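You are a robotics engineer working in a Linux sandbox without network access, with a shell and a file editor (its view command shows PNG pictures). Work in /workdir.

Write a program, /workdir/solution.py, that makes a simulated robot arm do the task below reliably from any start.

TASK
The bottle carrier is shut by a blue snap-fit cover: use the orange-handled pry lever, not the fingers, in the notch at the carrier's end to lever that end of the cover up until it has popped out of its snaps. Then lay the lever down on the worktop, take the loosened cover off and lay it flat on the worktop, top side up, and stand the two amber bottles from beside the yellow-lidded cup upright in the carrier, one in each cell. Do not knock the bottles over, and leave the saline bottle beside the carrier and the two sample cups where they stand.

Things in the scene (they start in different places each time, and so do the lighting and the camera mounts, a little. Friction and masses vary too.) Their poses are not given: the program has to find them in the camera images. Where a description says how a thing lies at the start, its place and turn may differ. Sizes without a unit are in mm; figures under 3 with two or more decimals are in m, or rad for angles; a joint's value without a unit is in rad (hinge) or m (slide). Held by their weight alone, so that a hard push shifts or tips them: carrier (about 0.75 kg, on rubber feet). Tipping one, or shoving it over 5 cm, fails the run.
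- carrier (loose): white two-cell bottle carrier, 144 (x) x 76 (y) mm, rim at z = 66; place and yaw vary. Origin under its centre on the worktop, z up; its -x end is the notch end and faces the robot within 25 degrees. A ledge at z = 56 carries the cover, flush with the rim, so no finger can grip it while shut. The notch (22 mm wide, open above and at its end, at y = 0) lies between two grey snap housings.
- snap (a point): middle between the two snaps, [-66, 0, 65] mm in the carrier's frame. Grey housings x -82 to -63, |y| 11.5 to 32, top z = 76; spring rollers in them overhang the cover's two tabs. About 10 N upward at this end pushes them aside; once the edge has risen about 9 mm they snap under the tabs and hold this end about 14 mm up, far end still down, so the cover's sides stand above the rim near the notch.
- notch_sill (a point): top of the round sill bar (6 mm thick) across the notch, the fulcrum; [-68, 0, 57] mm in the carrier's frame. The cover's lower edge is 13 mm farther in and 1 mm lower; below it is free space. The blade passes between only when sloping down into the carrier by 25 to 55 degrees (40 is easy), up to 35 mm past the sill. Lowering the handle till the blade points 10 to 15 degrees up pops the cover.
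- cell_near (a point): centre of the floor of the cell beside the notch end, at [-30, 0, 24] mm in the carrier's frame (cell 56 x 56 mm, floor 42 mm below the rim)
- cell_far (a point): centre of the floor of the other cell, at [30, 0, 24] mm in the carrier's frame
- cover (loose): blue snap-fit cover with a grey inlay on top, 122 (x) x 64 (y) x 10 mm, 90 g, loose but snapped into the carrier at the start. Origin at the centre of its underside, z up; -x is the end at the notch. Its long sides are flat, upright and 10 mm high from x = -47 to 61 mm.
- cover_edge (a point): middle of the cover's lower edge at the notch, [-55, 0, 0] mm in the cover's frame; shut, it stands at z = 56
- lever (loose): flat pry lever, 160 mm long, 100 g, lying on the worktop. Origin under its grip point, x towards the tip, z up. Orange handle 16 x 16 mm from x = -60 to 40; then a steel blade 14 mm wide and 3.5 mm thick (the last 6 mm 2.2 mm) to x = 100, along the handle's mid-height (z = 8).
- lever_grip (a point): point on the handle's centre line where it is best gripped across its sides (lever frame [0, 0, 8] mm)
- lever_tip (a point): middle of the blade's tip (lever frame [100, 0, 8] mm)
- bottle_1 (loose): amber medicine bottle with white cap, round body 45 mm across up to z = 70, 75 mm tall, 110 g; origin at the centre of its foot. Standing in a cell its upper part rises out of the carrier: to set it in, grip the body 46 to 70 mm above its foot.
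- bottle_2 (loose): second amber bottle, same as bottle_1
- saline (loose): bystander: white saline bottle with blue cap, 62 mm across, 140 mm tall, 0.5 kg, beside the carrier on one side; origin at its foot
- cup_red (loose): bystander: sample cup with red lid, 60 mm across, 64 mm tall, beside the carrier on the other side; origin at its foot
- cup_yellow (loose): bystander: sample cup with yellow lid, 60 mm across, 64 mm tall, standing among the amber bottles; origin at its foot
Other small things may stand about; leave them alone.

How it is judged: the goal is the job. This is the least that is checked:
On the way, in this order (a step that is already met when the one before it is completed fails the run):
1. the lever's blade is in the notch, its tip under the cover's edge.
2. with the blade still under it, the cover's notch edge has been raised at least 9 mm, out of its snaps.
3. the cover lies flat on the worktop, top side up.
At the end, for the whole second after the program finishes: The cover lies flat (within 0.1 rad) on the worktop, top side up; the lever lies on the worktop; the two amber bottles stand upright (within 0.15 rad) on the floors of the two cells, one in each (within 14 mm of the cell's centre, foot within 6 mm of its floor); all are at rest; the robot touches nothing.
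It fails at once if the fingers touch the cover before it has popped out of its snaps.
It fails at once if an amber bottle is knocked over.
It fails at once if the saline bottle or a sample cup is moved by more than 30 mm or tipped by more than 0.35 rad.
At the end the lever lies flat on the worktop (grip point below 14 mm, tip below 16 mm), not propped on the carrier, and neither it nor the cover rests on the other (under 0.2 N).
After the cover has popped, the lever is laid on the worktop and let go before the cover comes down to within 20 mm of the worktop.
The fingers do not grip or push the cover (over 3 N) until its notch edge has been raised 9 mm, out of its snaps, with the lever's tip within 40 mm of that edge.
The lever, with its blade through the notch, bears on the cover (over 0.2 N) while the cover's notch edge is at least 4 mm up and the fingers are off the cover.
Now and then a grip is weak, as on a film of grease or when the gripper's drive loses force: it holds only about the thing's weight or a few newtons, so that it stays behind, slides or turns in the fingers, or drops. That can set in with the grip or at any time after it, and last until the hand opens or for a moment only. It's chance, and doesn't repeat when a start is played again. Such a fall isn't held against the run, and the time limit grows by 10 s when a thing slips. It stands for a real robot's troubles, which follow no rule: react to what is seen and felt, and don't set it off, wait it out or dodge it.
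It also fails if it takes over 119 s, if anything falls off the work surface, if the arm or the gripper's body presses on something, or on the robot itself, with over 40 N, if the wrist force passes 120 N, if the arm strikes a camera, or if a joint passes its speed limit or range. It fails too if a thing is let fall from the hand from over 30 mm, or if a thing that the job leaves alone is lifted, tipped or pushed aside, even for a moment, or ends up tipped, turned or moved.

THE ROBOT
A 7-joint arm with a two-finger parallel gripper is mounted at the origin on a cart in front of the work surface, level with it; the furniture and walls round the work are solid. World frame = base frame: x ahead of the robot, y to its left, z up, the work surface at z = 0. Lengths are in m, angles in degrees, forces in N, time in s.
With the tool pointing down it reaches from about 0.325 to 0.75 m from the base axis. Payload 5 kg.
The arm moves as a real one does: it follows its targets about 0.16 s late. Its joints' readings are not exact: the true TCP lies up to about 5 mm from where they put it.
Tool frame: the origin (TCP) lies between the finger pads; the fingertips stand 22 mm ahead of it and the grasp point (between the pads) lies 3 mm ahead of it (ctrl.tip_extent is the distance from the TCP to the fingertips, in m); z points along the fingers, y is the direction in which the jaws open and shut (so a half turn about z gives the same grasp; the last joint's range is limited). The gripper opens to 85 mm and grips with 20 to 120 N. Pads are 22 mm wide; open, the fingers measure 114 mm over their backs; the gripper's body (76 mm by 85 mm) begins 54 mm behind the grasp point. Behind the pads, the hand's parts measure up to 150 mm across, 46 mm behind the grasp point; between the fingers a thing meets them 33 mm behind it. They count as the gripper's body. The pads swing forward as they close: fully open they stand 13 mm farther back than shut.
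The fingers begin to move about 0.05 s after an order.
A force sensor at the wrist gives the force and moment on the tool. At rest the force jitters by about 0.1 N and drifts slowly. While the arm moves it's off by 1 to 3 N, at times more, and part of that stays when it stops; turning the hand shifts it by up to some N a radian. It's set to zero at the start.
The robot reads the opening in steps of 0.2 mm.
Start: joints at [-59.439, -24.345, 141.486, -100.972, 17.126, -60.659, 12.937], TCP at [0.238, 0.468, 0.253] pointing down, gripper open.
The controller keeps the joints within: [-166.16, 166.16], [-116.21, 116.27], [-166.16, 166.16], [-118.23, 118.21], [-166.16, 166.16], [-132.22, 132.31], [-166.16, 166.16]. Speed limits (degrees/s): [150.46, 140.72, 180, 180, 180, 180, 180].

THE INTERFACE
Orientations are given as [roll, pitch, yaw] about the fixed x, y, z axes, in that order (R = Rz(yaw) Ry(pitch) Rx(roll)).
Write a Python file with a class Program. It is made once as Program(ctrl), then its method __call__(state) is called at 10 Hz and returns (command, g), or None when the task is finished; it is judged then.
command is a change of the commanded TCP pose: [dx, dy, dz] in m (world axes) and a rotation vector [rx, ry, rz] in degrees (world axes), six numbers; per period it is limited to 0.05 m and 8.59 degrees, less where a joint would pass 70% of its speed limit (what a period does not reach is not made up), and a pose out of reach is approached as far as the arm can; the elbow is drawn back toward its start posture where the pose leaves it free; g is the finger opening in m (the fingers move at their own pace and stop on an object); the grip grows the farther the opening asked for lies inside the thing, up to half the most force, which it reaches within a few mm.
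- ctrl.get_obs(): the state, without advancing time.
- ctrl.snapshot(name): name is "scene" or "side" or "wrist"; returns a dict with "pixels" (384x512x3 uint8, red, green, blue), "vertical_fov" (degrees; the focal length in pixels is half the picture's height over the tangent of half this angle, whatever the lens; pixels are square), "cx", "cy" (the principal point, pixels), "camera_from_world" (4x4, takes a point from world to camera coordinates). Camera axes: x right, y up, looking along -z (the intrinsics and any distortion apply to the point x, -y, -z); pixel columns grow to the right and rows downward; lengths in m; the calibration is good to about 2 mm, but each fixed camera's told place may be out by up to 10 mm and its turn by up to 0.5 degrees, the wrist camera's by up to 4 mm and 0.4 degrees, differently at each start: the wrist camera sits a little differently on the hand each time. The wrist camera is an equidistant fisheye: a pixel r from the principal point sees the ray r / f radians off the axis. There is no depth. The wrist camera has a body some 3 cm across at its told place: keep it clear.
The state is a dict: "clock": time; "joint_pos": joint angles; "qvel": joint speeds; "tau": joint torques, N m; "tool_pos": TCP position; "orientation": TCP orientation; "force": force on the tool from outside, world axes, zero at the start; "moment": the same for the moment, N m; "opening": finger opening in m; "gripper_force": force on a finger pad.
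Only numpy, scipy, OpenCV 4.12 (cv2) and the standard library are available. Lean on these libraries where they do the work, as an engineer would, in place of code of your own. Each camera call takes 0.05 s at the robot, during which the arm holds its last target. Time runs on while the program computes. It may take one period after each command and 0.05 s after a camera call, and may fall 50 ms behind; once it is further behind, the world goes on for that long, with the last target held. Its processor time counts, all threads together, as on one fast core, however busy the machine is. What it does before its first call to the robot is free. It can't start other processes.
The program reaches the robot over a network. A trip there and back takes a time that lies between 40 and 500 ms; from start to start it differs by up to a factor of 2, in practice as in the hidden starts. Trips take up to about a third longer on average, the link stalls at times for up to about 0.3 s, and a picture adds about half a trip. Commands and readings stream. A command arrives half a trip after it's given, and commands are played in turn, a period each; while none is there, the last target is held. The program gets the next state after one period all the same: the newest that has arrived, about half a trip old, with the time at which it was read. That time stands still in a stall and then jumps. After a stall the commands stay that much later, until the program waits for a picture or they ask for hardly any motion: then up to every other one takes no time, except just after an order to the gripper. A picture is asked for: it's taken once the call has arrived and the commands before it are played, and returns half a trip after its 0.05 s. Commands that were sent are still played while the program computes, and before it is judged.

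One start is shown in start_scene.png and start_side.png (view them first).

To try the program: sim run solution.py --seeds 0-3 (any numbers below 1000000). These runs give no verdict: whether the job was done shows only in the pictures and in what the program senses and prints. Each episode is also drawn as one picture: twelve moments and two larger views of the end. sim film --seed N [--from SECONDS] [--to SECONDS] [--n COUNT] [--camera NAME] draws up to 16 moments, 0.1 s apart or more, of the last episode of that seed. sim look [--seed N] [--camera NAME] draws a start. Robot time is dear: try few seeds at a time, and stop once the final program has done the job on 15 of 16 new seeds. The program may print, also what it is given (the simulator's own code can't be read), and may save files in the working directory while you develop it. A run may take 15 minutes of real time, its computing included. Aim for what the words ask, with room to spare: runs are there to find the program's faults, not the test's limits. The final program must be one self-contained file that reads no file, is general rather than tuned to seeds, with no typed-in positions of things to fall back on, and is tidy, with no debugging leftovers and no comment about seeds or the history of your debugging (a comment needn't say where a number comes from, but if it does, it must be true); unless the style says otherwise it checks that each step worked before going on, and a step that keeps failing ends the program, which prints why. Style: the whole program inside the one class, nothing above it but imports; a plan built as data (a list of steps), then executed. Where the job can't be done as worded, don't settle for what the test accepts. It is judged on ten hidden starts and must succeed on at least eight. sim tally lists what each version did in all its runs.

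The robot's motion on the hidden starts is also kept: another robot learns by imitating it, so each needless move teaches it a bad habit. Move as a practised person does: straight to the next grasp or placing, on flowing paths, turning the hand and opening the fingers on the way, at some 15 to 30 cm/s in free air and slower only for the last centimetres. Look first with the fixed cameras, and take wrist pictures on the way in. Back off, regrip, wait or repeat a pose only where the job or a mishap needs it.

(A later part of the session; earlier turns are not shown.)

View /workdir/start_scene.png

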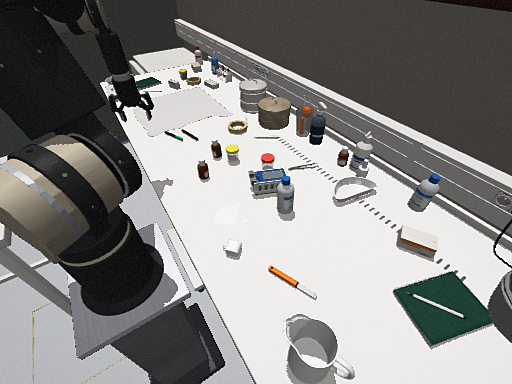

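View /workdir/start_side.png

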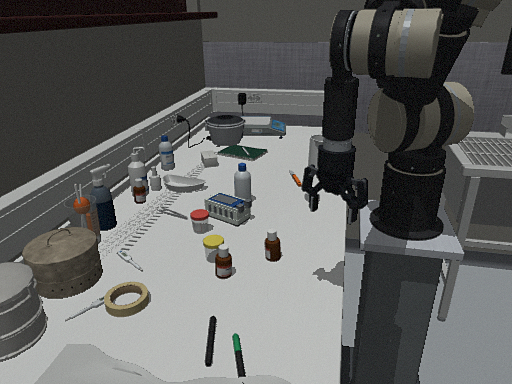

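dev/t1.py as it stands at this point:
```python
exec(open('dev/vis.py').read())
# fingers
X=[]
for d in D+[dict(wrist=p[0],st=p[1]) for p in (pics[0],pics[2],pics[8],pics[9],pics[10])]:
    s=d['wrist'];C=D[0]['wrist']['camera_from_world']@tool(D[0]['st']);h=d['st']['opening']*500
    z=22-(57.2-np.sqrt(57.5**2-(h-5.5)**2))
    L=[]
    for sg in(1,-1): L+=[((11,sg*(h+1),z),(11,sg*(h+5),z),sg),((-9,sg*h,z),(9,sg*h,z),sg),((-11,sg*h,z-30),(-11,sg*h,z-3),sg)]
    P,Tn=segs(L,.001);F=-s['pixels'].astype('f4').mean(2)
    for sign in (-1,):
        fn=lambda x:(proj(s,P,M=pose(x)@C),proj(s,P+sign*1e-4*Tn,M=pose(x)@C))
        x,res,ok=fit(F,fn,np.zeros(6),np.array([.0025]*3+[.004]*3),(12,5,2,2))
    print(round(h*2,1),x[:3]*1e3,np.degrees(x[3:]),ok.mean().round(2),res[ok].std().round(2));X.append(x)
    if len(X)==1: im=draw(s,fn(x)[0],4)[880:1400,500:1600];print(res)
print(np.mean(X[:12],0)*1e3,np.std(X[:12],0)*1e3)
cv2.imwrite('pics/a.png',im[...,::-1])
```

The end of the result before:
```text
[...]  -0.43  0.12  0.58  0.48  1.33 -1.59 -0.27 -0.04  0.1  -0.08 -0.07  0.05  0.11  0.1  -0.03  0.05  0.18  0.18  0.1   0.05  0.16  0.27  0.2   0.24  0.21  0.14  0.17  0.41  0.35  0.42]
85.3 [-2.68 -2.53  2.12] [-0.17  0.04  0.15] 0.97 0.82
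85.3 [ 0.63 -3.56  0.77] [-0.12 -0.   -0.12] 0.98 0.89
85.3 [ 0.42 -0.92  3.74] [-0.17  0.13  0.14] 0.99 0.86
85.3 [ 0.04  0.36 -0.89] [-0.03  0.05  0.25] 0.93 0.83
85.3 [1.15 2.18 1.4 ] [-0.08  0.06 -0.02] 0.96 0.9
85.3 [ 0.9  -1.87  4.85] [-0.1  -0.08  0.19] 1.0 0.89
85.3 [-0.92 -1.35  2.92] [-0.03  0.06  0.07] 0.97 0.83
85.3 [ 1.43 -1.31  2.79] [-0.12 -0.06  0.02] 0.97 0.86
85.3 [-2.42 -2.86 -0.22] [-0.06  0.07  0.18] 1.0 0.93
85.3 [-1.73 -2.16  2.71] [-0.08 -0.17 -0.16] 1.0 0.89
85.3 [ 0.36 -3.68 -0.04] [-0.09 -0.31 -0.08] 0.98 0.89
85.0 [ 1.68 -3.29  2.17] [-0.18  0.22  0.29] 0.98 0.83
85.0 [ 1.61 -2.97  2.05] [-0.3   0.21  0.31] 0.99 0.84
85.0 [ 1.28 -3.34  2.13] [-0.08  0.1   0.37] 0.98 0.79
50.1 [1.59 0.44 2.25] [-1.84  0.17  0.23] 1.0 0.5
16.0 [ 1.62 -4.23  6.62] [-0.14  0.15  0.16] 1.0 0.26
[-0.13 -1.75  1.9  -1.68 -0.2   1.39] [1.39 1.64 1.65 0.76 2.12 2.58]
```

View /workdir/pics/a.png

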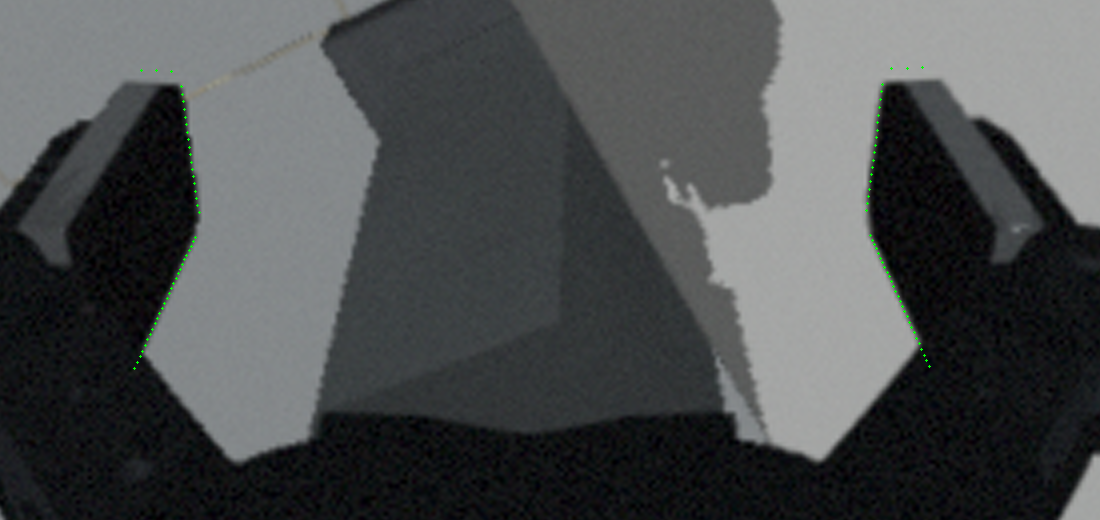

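```bash
cd /workdir; cat > dev/t1.py <<'E'
exec(open('dev/vis.py').read())
C=D[0]['wrist']['camera_from_world']@tool(D[0]['st']);sig=np.array([.0016]*3+[.003]*3)
def model(m):
    a,b,z,h=m;L=[]
    for sg in(1,-1): L+=[((a,sg*(h+1),z),(a,sg*(h+5),z),sg),((-7,sg*h,z),(7,sg*h,z),sg),((-b,sg*h,z-25),(-b,sg*h,z-4),sg)]
    P=[];N=[]
    for (p,q,n),k in zip(L,[6,8,10]*2):
        p=np.array(p)/1e3;q=np.array(q)/1e3;P.append(np.linspace(p,q,k));N.append(np.tile((q-p)/np.linalg.norm(q-p)*n,(k,1)))
    return np.vstack(P),np.vstack(N)
m=np.array([10,11,8.7,42.65]);X=np.zeros((12,6))
for it in range(2):
  E=[]
  for i,d in enumerate(D):
    s=d['wrist'];P,Tn=model(m);F=-s['pixels'].astype('f4').mean(2)
    fn=lambda x:(proj(s,P,M=pose(x)@C),proj(s,P-1e-4*Tn,M=pose(x)@C))
    X[i],res,ok=fit(F,fn,np.zeros(6),sig,(12,5,3,2));E.append(edges(F,*fn(X[i]),3))
  def f(v):
    P=model(v[:4])[0];Y=v[4:].reshape(12,6)
    return np.concatenate([((proj(D[i]['wrist'],P,M=pose(Y[i])@C)-E[i][0])*E[i][1]).sum(1) for i in range(12)]+[(Y/sig*.5).ravel()])
  r=least_squares(f,np.r_[m,X.ravel()],x_scale=np.r_[[1]*4,np.tile(sig,12)],loss='soft_l1',f_scale=.5);m=r.x[:4];X=r.x[4:].reshape(12,6)
  print(m,r.fun[:576].std());print(r.fun[:576].reshape(12,-1).mean(0))
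print(np.c_[X[:,:3]*1e3,np.degrees(X[:,3:])]);print(X.mean(0)*1e3)
print(np.round(C,5).tolist())
# cover geometry
mount=pose(X[0])
def cover(m):
    x0,x1,w=m[:3];ex,ew,tx=m[3:6]
    L=[((-44,32,10),(58,32,10),1),((61,29,10),(61,-29,10),1),((58,-32,10),(-44,-32,10),1),
       ((x1-3,w,10),(x0+3,w,10),1),((x0,w-3,10),(x0,3-w,10),1),((x0+3,-w,10),(x1-3,-w,10),1),((x1,3-w,10),(x1,w-3,10),1),((ex,-7,10),(ex,7,10),1)]
    P=[];N=[]
    for (p,q,n),k in zip(L,[30,20,30,25,15,25,15,6]):
        p=np.array(p)/1e3;q=np.array(q)/1e3;P.append(np.linspace(p,q,k));N.append(np.tile((q-p)/np.linalg.norm(q-p)*n,(k,1)))
    return np.vstack(P),np.vstack(N)
ims=[]
for k in (1,2,3,4):
    s=pics[k][0];M=mount@s['camera_from_world'];px=s['pixels'].astype('f4');F=px[...,2]-px[...,0]
    def fn(x):
        P,Tn=cover(x[6:]);T=pose(x[:6]);return proj(s,ap(T,P),M=M),proj(s,ap(T,P+1e-4*Tn),M=M)
    if k==1:
        # coarse
        xs,ys=np.meshgrid(np.arange(.4,.62,.001),np.arange(-.1,.05,.001));uv=proj(s,np.stack([xs,ys,0*xs+.066],-1),M=M).astype('f4');b=cv2.remap(F,uv[...,0],uv[...,1],1)>25
        (cx,cy),wh,an=cv2.minAreaRect(np.c_[xs[b],ys[b]].astype('f4'));print(cx,cy,wh,an)
        x=np.r_[cx,cy,.056,0,0,np.radians((an+45)%90-45),-35,53,23,-55,0,0]
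    x,res,ok=fit(F,fn,x.copy(),np.r_[.01,.01,.01,.01,.01,.1,5,5,5,5,5,5],(10,5,3,2));print(x[:3]*1e3,np.degrees(x[3:6]),x[6:],res[ok].std(),ok.mean())
    ims.append(draw(s,fn(x)[0],3)[0:900,550:1200])
cv2.imwrite('pics/a.png',np.hstack(ims[1:])[...,::-1])
E
python3 dev/t1.py
```

View /workdir/pics/a.png

```text
[ 23.91  -8.92 -28.21  31.35] 0.46414978652193606
[ 0.09  0.05  0.09 -0.04 -0.13 -0.14  0.26  0.01 -0.   -0.01 -0.09 -0.08 -0.08 -0.14 -1.78 -0.97  0.12  0.1   0.08  0.12  0.09  0.12  0.12  0.11  0.16  0.09  0.11  0.   -0.12 -0.14  0.18  0.13  0.05
 -0.04  0.01  0.05 -0.15 -0.02 -0.41 -0.03  0.01  0.05  0.    0.02 -0.02 -0.04 -0.04  0.02]
[ 44.15 -33.73 -70.73  18.47] 1.6069416412344644
[-0.05 -0.07 -0.17 -0.13  0.54  1.44 -0.56  0.11 -0.12 -0.91 -1.46 -0.24  1.95  0.63  1.49  1.49  0.06 -0.5   0.63 -0.52 -0.47 -0.47 -0.4  -0.46 -0.22  0.04  0.36  0.35 -0.49  0.42 -1.07 -0.64  0.04
 -2.03 -0.16 -0.23 -0.15  0.35  0.89  0.58 -1.23 -0.23 -0.07  0.03  0.22  0.   -0.31 -0.46]
[[ 2.16 -0.86 -0.44 -0.01  0.21  0.31]
 [-0.17 -0.5  -0.52 -0.08 -0.39  0.25]
 [ 1.99 -1.05 -1.32  0.01  0.29 -0.31]
 [ 1.59 -0.02  0.08  0.05  0.11  0.01]
 [ 0.06  1.32  3.76 -0.1   0.01  1.12]
 [ 0.71  2.13  3.9  -0.29 -0.12  0.3 ]
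 [ 1.56 -0.19  0.54 -0.05 -0.42  0.16]
 [ 0.5   0.76  0.57 -0.8  -0.5   0.38]
 [ 2.08  0.04 -0.29 -0.05 -0.06  0.11]
 [ 0.75  0.4  -0.48 -0.85 -0.01  0.08]
 [ 0.87 -0.34 -0.38 -0.02  0.01 -0.19]
 [ 1.91 -0.97 -1.48 -0.05  0.04 -0.06]]
[ 1.17  0.06  0.33 -3.26 -1.2   3.14]
[[0.00204, 1.0, -0.00055, -0.00272], [0.96244, -0.00181, 0.27149, -0.03237], [0.27149, -0.00108, -0.96244, -0.1358], [0.0, 0.0, 0.0, 1.0]]
0.50601726770401 -0.059706903994083405 (0.06443629413843155, 0.12051629275083542) 68.1985855102539
[505.64 -76.91 -51.75] [  0.87  -0.34 -21.84] [-71.7   71.7   45.77 -84.69   0.     0.  ] 0.30961305743761025 0.9096385542168675
[505.52 -74.27 -51.85] [  1.03  -0.62 -21.82] [-82.76  71.73  45.67 -85.41   0.     0.  ] 0.25046659187098486 0.963855421686747
[500.31 -74.42 -21.61] [  1.88  -0.8  -21.83] [-76.82  71.72  45.84 -60.45   0.     0.  ] 0.26609741430745304 0.927710843373494
[496.28 -65.96 -17.62] [  2.02  -0.43 -21.75] [-70.31  71.61  45.7  -50.19   0.     0.  ] 0.22016436601603667 0.6385542168674698
```

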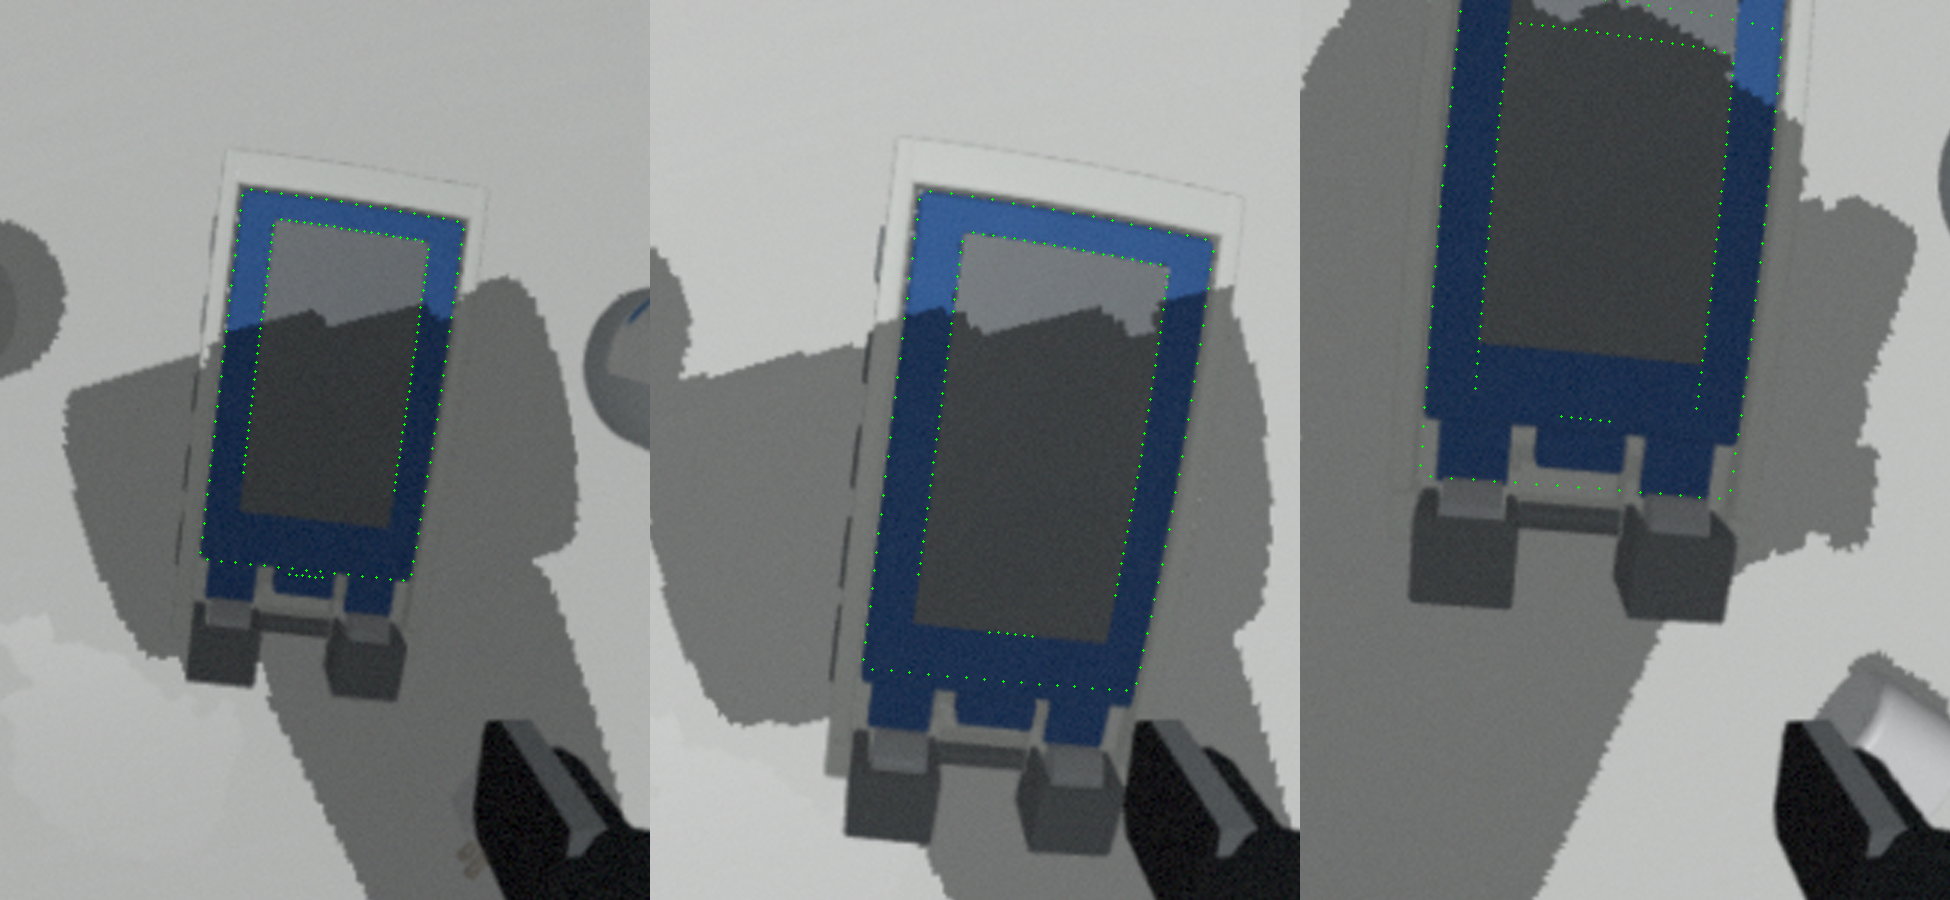

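```bash
cd /workdir; sed -i 's/a,b,z,h=m;L=\[\]/a,b,z,_=m;h=42.65;L=[]/; s/ap(T,P+1e-4\*Tn)/ap(T,P-1e-4*Tn)/' dev/t1.py; python3 dev/t1.py
```

View /workdir/pics/a.png

```text
[  7.56  12.42   6.44 267.25] 0.46826656371015496
[ 0.1   0.05  0.1  -0.04 -0.13 -0.14  0.2  -0.04 -0.02 -0.01 -0.08 -0.04 -0.02 -0.06 -1.81 -1.    0.1   0.08  0.07  0.11  0.08  0.12  0.12  0.11  0.16  0.09  0.11  0.   -0.12 -0.15  0.09  0.06  0.01
 -0.07  0.01  0.07 -0.11  0.05 -0.44 -0.04  0.01  0.05  0.01  0.03 -0.   -0.02 -0.01  0.05]
[   7.57   12.38    6.37 -536.19] 0.34271904285302324
[ 0.11  0.06  0.09  0.   -0.14 -0.14 -0.05 -0.02 -0.06 -0.13 -0.07 -0.06 -0.12  0.45 -0.59 -0.1   0.03 -0.01  0.05 -0.    0.04  0.06  0.04  0.14  0.2   0.07  0.07  0.02 -0.14 -0.18  0.   -0.04 -0.13
 -0.07  0.01 -0.14  0.03  0.65 -0.08 -0.02 -0.01  0.03 -0.01 -0.07 -0.04 -0.03  0.02  0.1 ]
[[ 1.24 -1.29  0.63 -0.03  0.06  0.34]
 [-2.67 -0.7   0.09  0.    0.06  0.19]
 [ 0.54 -1.68 -1.22 -0.   -0.05 -0.15]
 [ 0.29  0.78  1.78  0.04  0.06  0.06]
 [ 0.05  2.47 -2.9   0.08  0.06  0.25]
 [ 0.95  4.03 -0.58  0.05 -0.02 -0.03]
 [ 1.32  0.14  2.78  0.01  0.05  0.11]
 [-1.34  0.59  1.09 -0.01 -0.02  0.29]
 [ 1.49  0.55  0.72  0.07 -0.03  0.04]
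 [-2.15 -0.68 -2.34 -0.    0.15  0.15]
 [-1.37 -0.16  0.75  0.03 -0.04 -0.17]
 [ 0.83 -1.67 -1.96 -0.01 -0.12 -0.02]]
[-0.07  0.2  -0.1   0.32  0.24  1.54]
[[0.00204, 1.0, -0.00055, -0.00272], [0.96244, -0.00181, 0.27149, -0.03237], [0.27149, -0.00108, -0.96244, -0.1358], [0.0, 0.0, 0.0, 1.0]]
0.5063793659210205 -0.060051724314689636 (0.06406490504741669, 0.11995920538902283) 68.19857788085938
[505.   -59.68  55.82] [  0.54  -0.27 -21.95] [-31.76  53.51  22.39 -55.29   0.     0.  ] 0.18441033050987204 1.0
[505.03 -59.71  55.64] [  0.78  -0.52 -21.87] [-31.79  53.48  22.4  -55.43   0.     0.  ] 0.14831765357520504 1.0
[504.4  -59.58  57.07] [  1.61  -0.6  -21.89] [-31.37  53.48  22.34 -54.65   0.     0.  ] 0.23509018754935818 1.0
[504.15 -60.69  56.42] [  2.01  -0.54 -21.82] [-31.14  53.47  22.4  -54.83   0.     0.  ] 0.1301373246564076 0.6746987951807228
```

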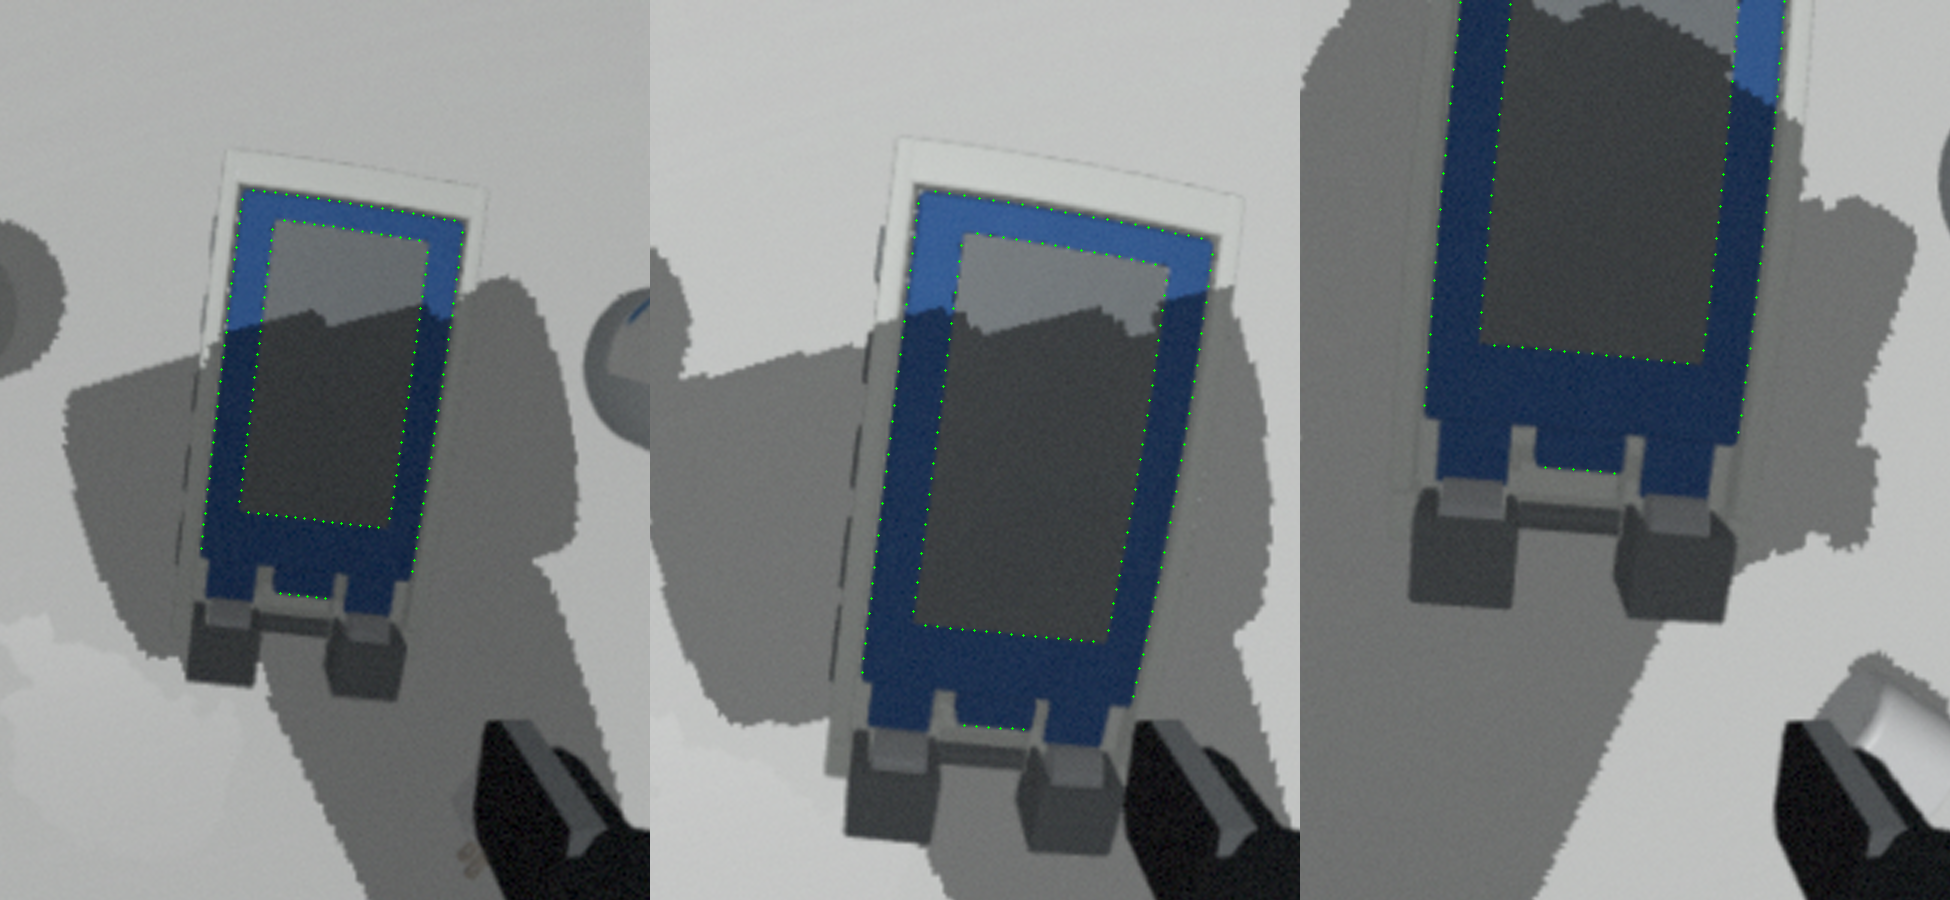

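```bash
cd /workdir; cat > dev/t2.py <<'E'
exec(open('dev/vis.py').read())
import time
S=.004;GX,GY=np.meshgrid(np.arange(.2,.8,S),np.arange(-.6,.6,S),indexing='ij')
def top(s,im,z):
    uv=proj(s,np.stack([GX,GY,0*GX+z],-1),False).astype('f4');return cv2.remap(im,uv[...,0],uv[...,1],cv2.INTER_LINEAR)
def colours(s):
    px=s['pixels'].astype('f4');w=np.median(top(s,px,0)[::3,::3].reshape(-1,3),0);px=px/w
    r,g,b=px.transpose(2,0,1);v=px.max(2)+.08
    ramp=lambda x,a,b:np.clip((x-a)/(b-a),0,1)
    hue=(g-b)/(np.abs(r-b)+.02);warm=(r-b)/v
    return dict(blue=ramp((b-r)/v,.1,.3),red=ramp(warm,.2,.35)*ramp(hue,.22,.12)*ramp(r,.5,.65),yellow=ramp(warm,.2,.35)*ramp(hue,.65,.8)*ramp(r,.6,.75),
      orange=ramp(warm,.25,.45)*ramp(hue,.2,.3)*ramp(hue,.72,.62)*ramp(r,.45,.6),amber=ramp(warm,.03,.12)*ramp(g,.72,.55)*ramp(r,.85,.7)*ramp(hue,.75,.6))
for n in('scene','side'):
  ims=[]
  for d in D:
    c=colours(d[n]);im=np.dstack([c['red']+c['yellow']+c['orange'],c['yellow']+c['amber']+.5*c['orange'],c['blue']])
    ims.append((np.clip(im,0,1)*255).astype('u1')[100:320,150:400])
  cv2.imwrite(f'pics/{n}.png',cv2.resize(np.vstack([np.hstack(ims[i:i+4]) for i in range(0,12,4)])[...,::-1],None,fx=1.7,fy=1.7))
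E
python3 dev/t2.py
```

View /workdir/pics/scene.png

View /workdir/pics/side.png

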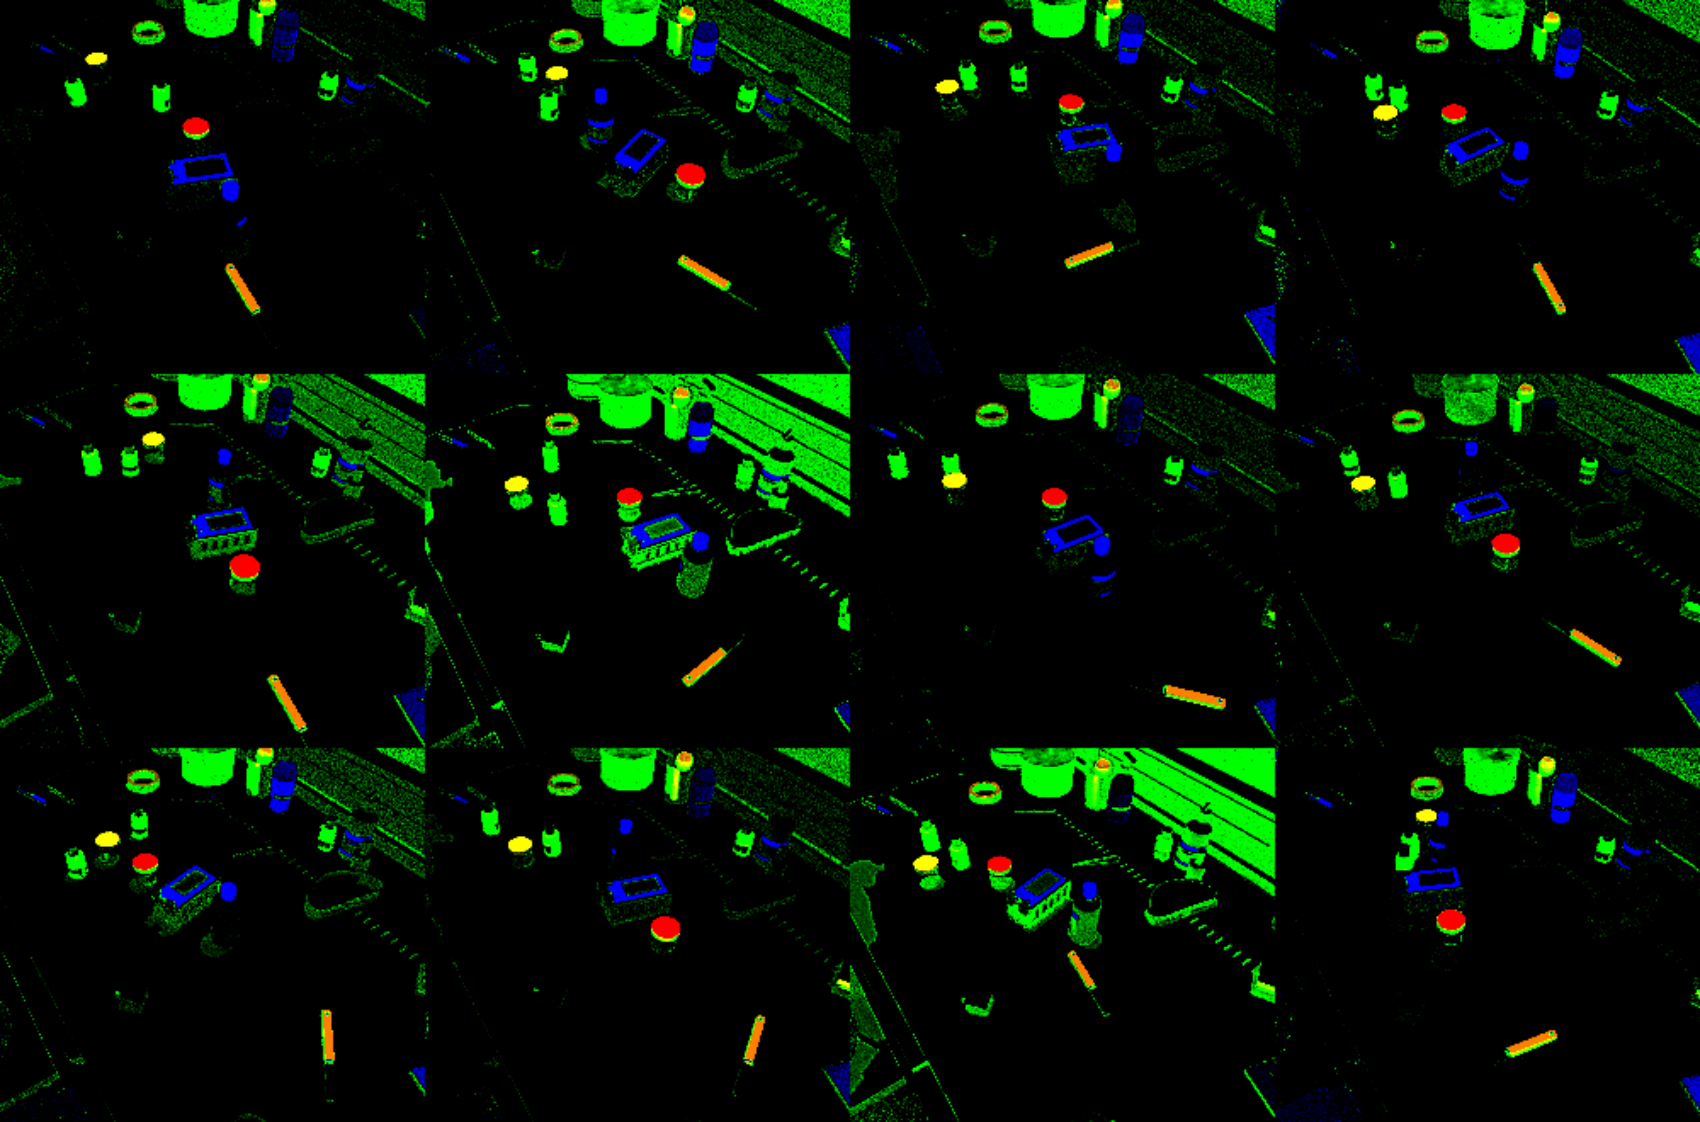

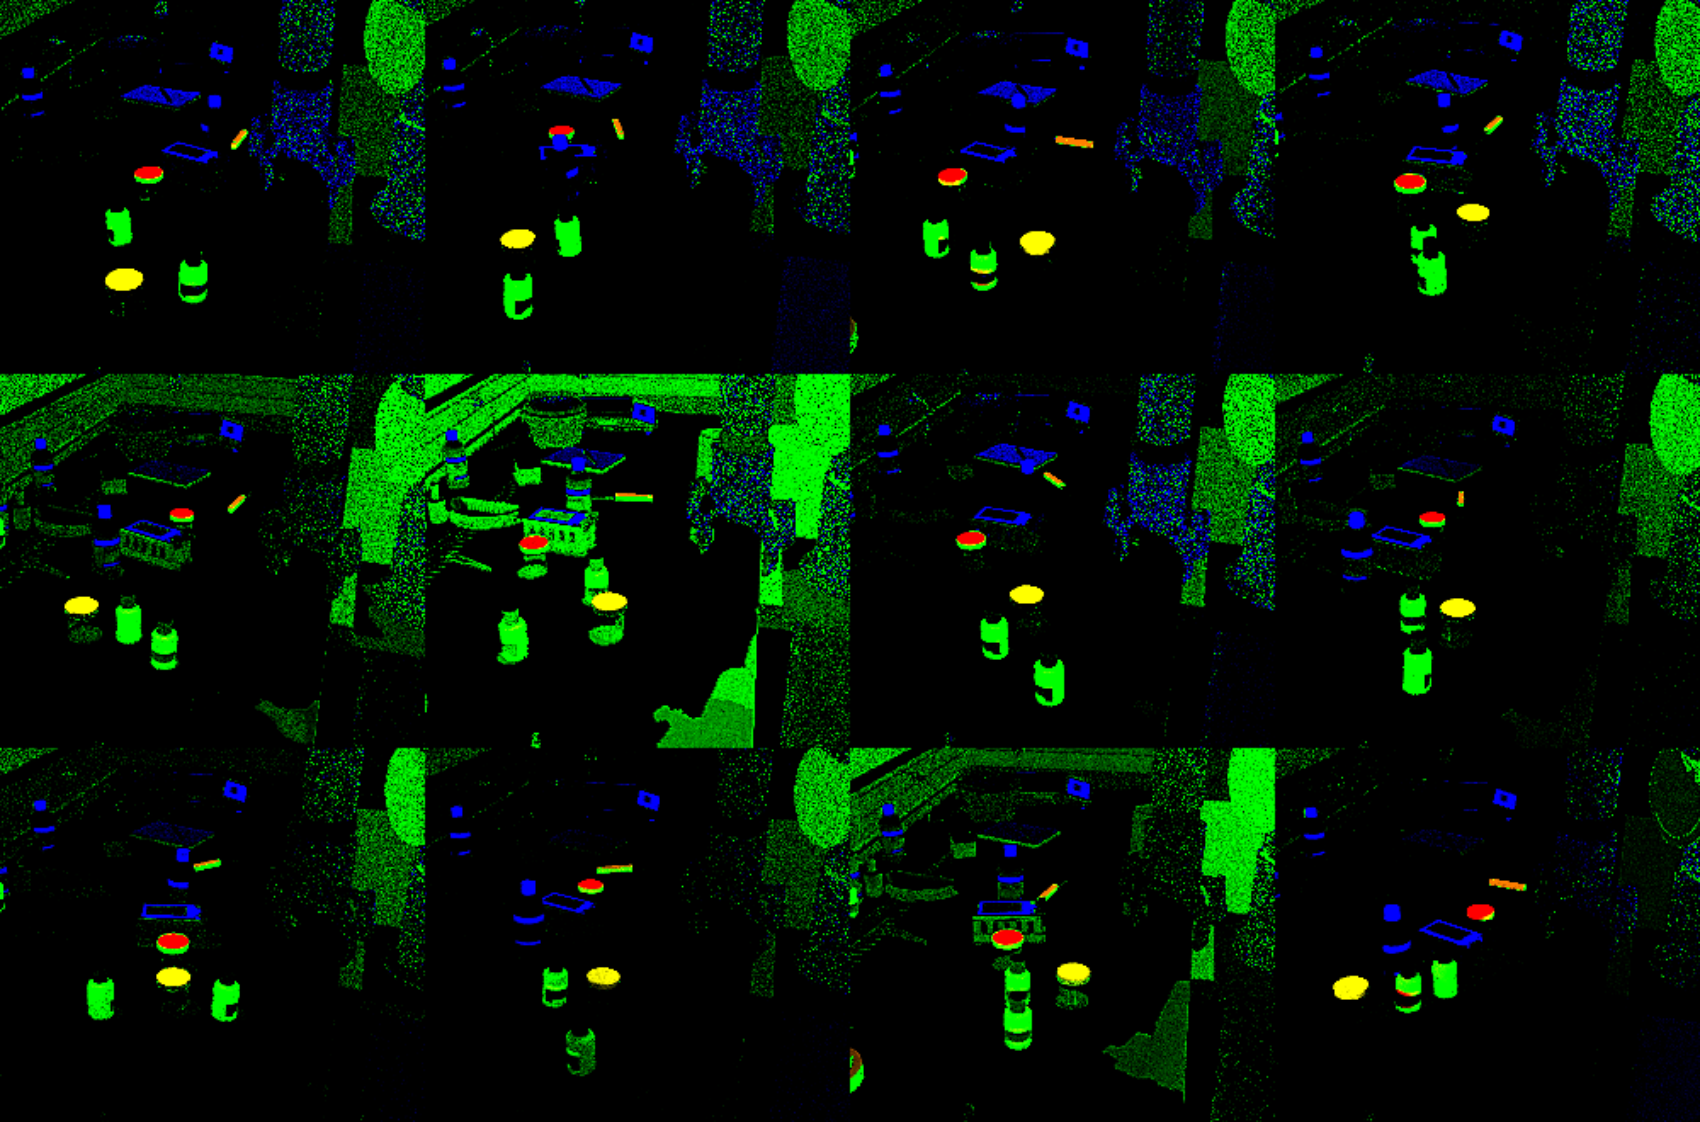

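```bash
cd /workdir; cat > dev/t3.py <<'E'
exec(open('dev/vis.py').read())
mount=pose(np.array([1.24e-3,-1.29e-3,.63e-3,0,.001,.006]))
def rect(k,c,yaw,z,hx=.11,hy=.025,st=.0002):
    s=pics[k][0];u,v=np.meshgrid(np.arange(-hx,hx,st),np.arange(hy,-hy,-st));a=np.radians(yaw)
    P=np.stack([c[0]+u*np.cos(a)-v*np.sin(a),c[1]+u*np.sin(a)+v*np.cos(a),0*u+z],-1)
    uv=proj(s,P,M=mount@s['camera_from_world']).astype('f4');im=cv2.remap(s['pixels'],uv[...,0],uv[...,1],cv2.INTER_CUBIC)
    im=(255*(im/255)**.7).astype('u1')
    for x in np.arange(0,im.shape[1],50): im[:8,x]=(0,255,0)
    for y in np.arange(0,im.shape[0],25): im[y,:8]=(0,255,0)
    return im
a=np.vstack([rect(k,(.428,-.297),-98.5,.014) for k in (7,8,9,10)])
s=pics[0][0]['pixels'];b=np.vstack([cv2.resize(s[y:y+100,x:x+120],None,fx=5,fy=5,interpolation=cv2.INTER_CUBIC) for y,x in((140,115),(55,330))])
cv2.imwrite('pics/a.png',np.hstack([a,(255*(b/255)**.7).astype('u1')])[...,::-1])
E
python3 dev/t3.py
```

View /workdir/pics/a.png

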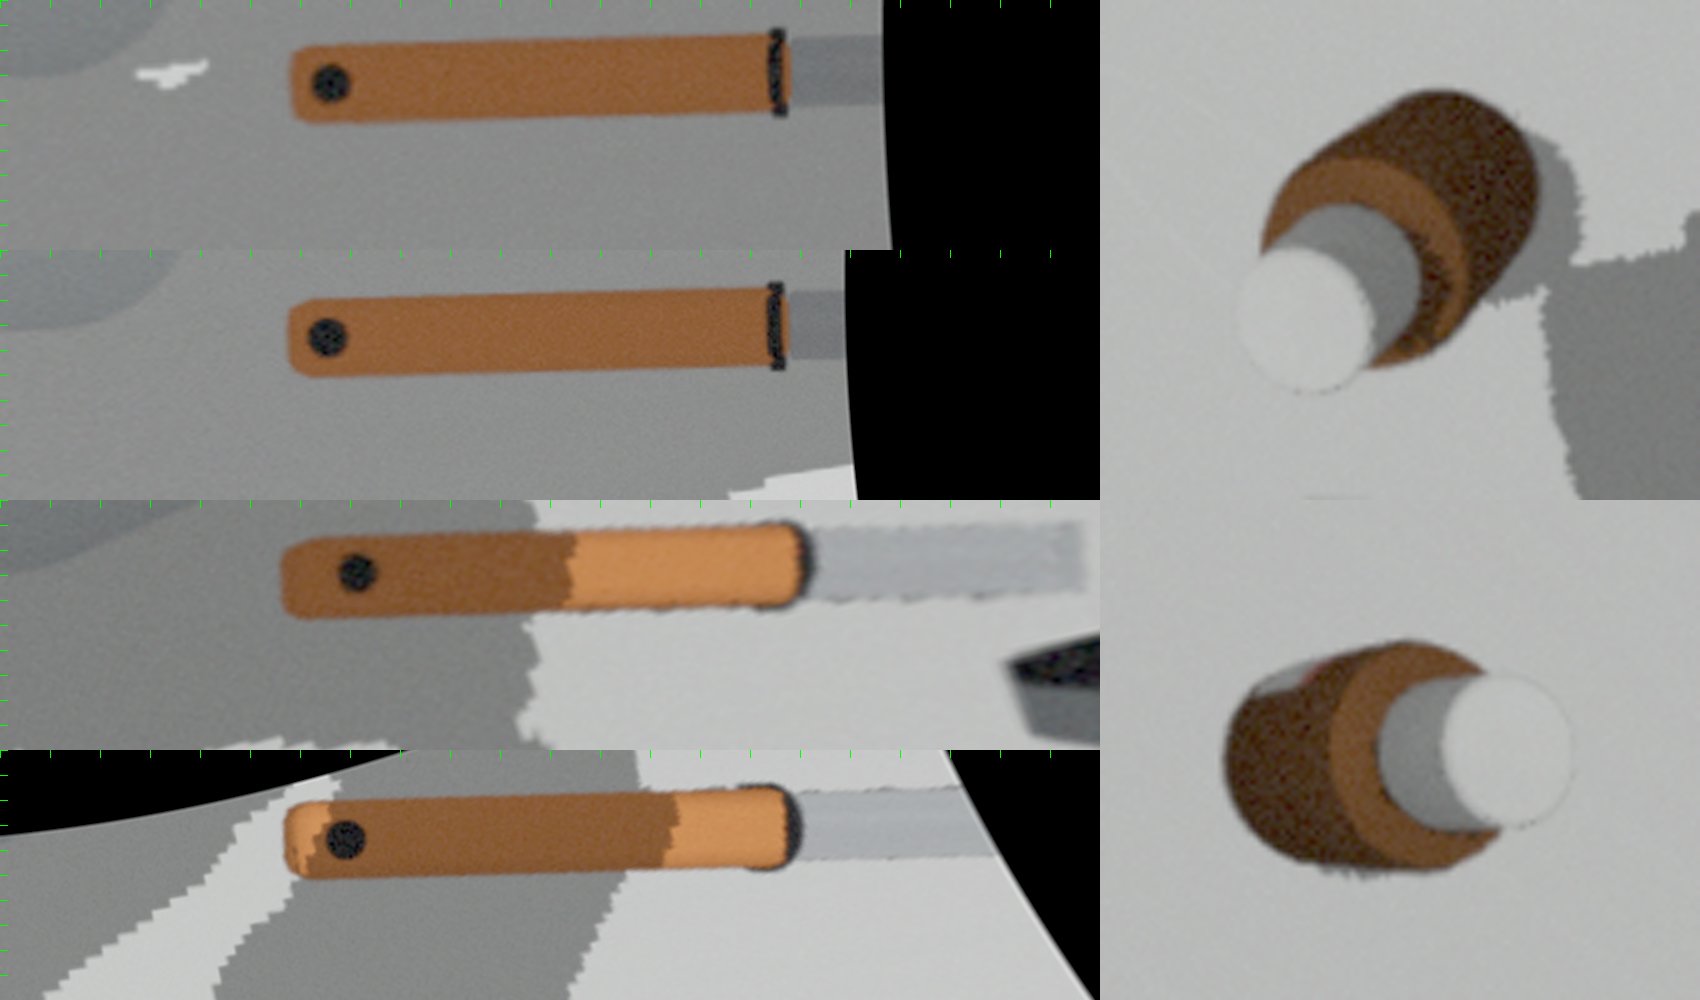

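```bash
cd /workdir; cat > dev/t4.py <<'E'
exec(open('dev/vis.py').read())
mount=pose(np.array([1.24e-3,-1.29e-3,.63e-3,0,.001,.006]))
s=pics[0][0];M=mount@s['camera_from_world'];cam=np.linalg.inv(M)[:3,3]
def back(uv,z):
    d=(np.array(uv)-[s['cx'],s['cy']])/(192/np.tan(np.radians(s['vertical_fov']/2)));r=np.linalg.norm(d);v=np.r_[d/r*np.sin(r),np.cos(r)]*[1,-1,-1]@M[:3,:3];return cam+v*(z-cam[2])/v[2]
px=s['pixels'].astype('f4');F=-px[...,2];ims=[]
for uv in((172,185),(385,105)):
    x=np.r_[back(uv,.035)[:2],.0225,.05]
    c=cam[:2]-x[:2];f0=np.arctan2(c[1],c[0]);al=np.arccos(.0225/np.linalg.norm(c))
    ph=np.r_[np.linspace(-al,al,20),np.linspace(al,al+.8,8),np.linspace(-al-.8,-al,8)]+f0;zz=np.r_[[0]*20,[1]*16]
    def fn(x):
        g=lambda p:np.c_[x[0]+x[2]*np.cos(p),x[1]+x[2]*np.sin(p),zz*x[3]]
        return proj(s,g(ph),M=M),proj(s,g(ph+.01),M=M)
    x,res,ok=fit(F,fn,x,np.array([.01,.01,.003,.01]),(10,5,3,2));print(x*1e3,res.std());ims.append(draw(s,fn(x)[0],5)[uv[1]*5-250:uv[1]*5+250,uv[0]*5-250:uv[0]*5+250])
cv2.imwrite('pics/a.png',np.hstack(ims)[...,::-1])
E
python3 dev/t4.py
```

View /workdir/pics/a.png

```text
[400.73 372.54  22.19  57.11] 0.16842246615505785
[578.33 228.7   22.46  53.78] 0.7049952883269328
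```

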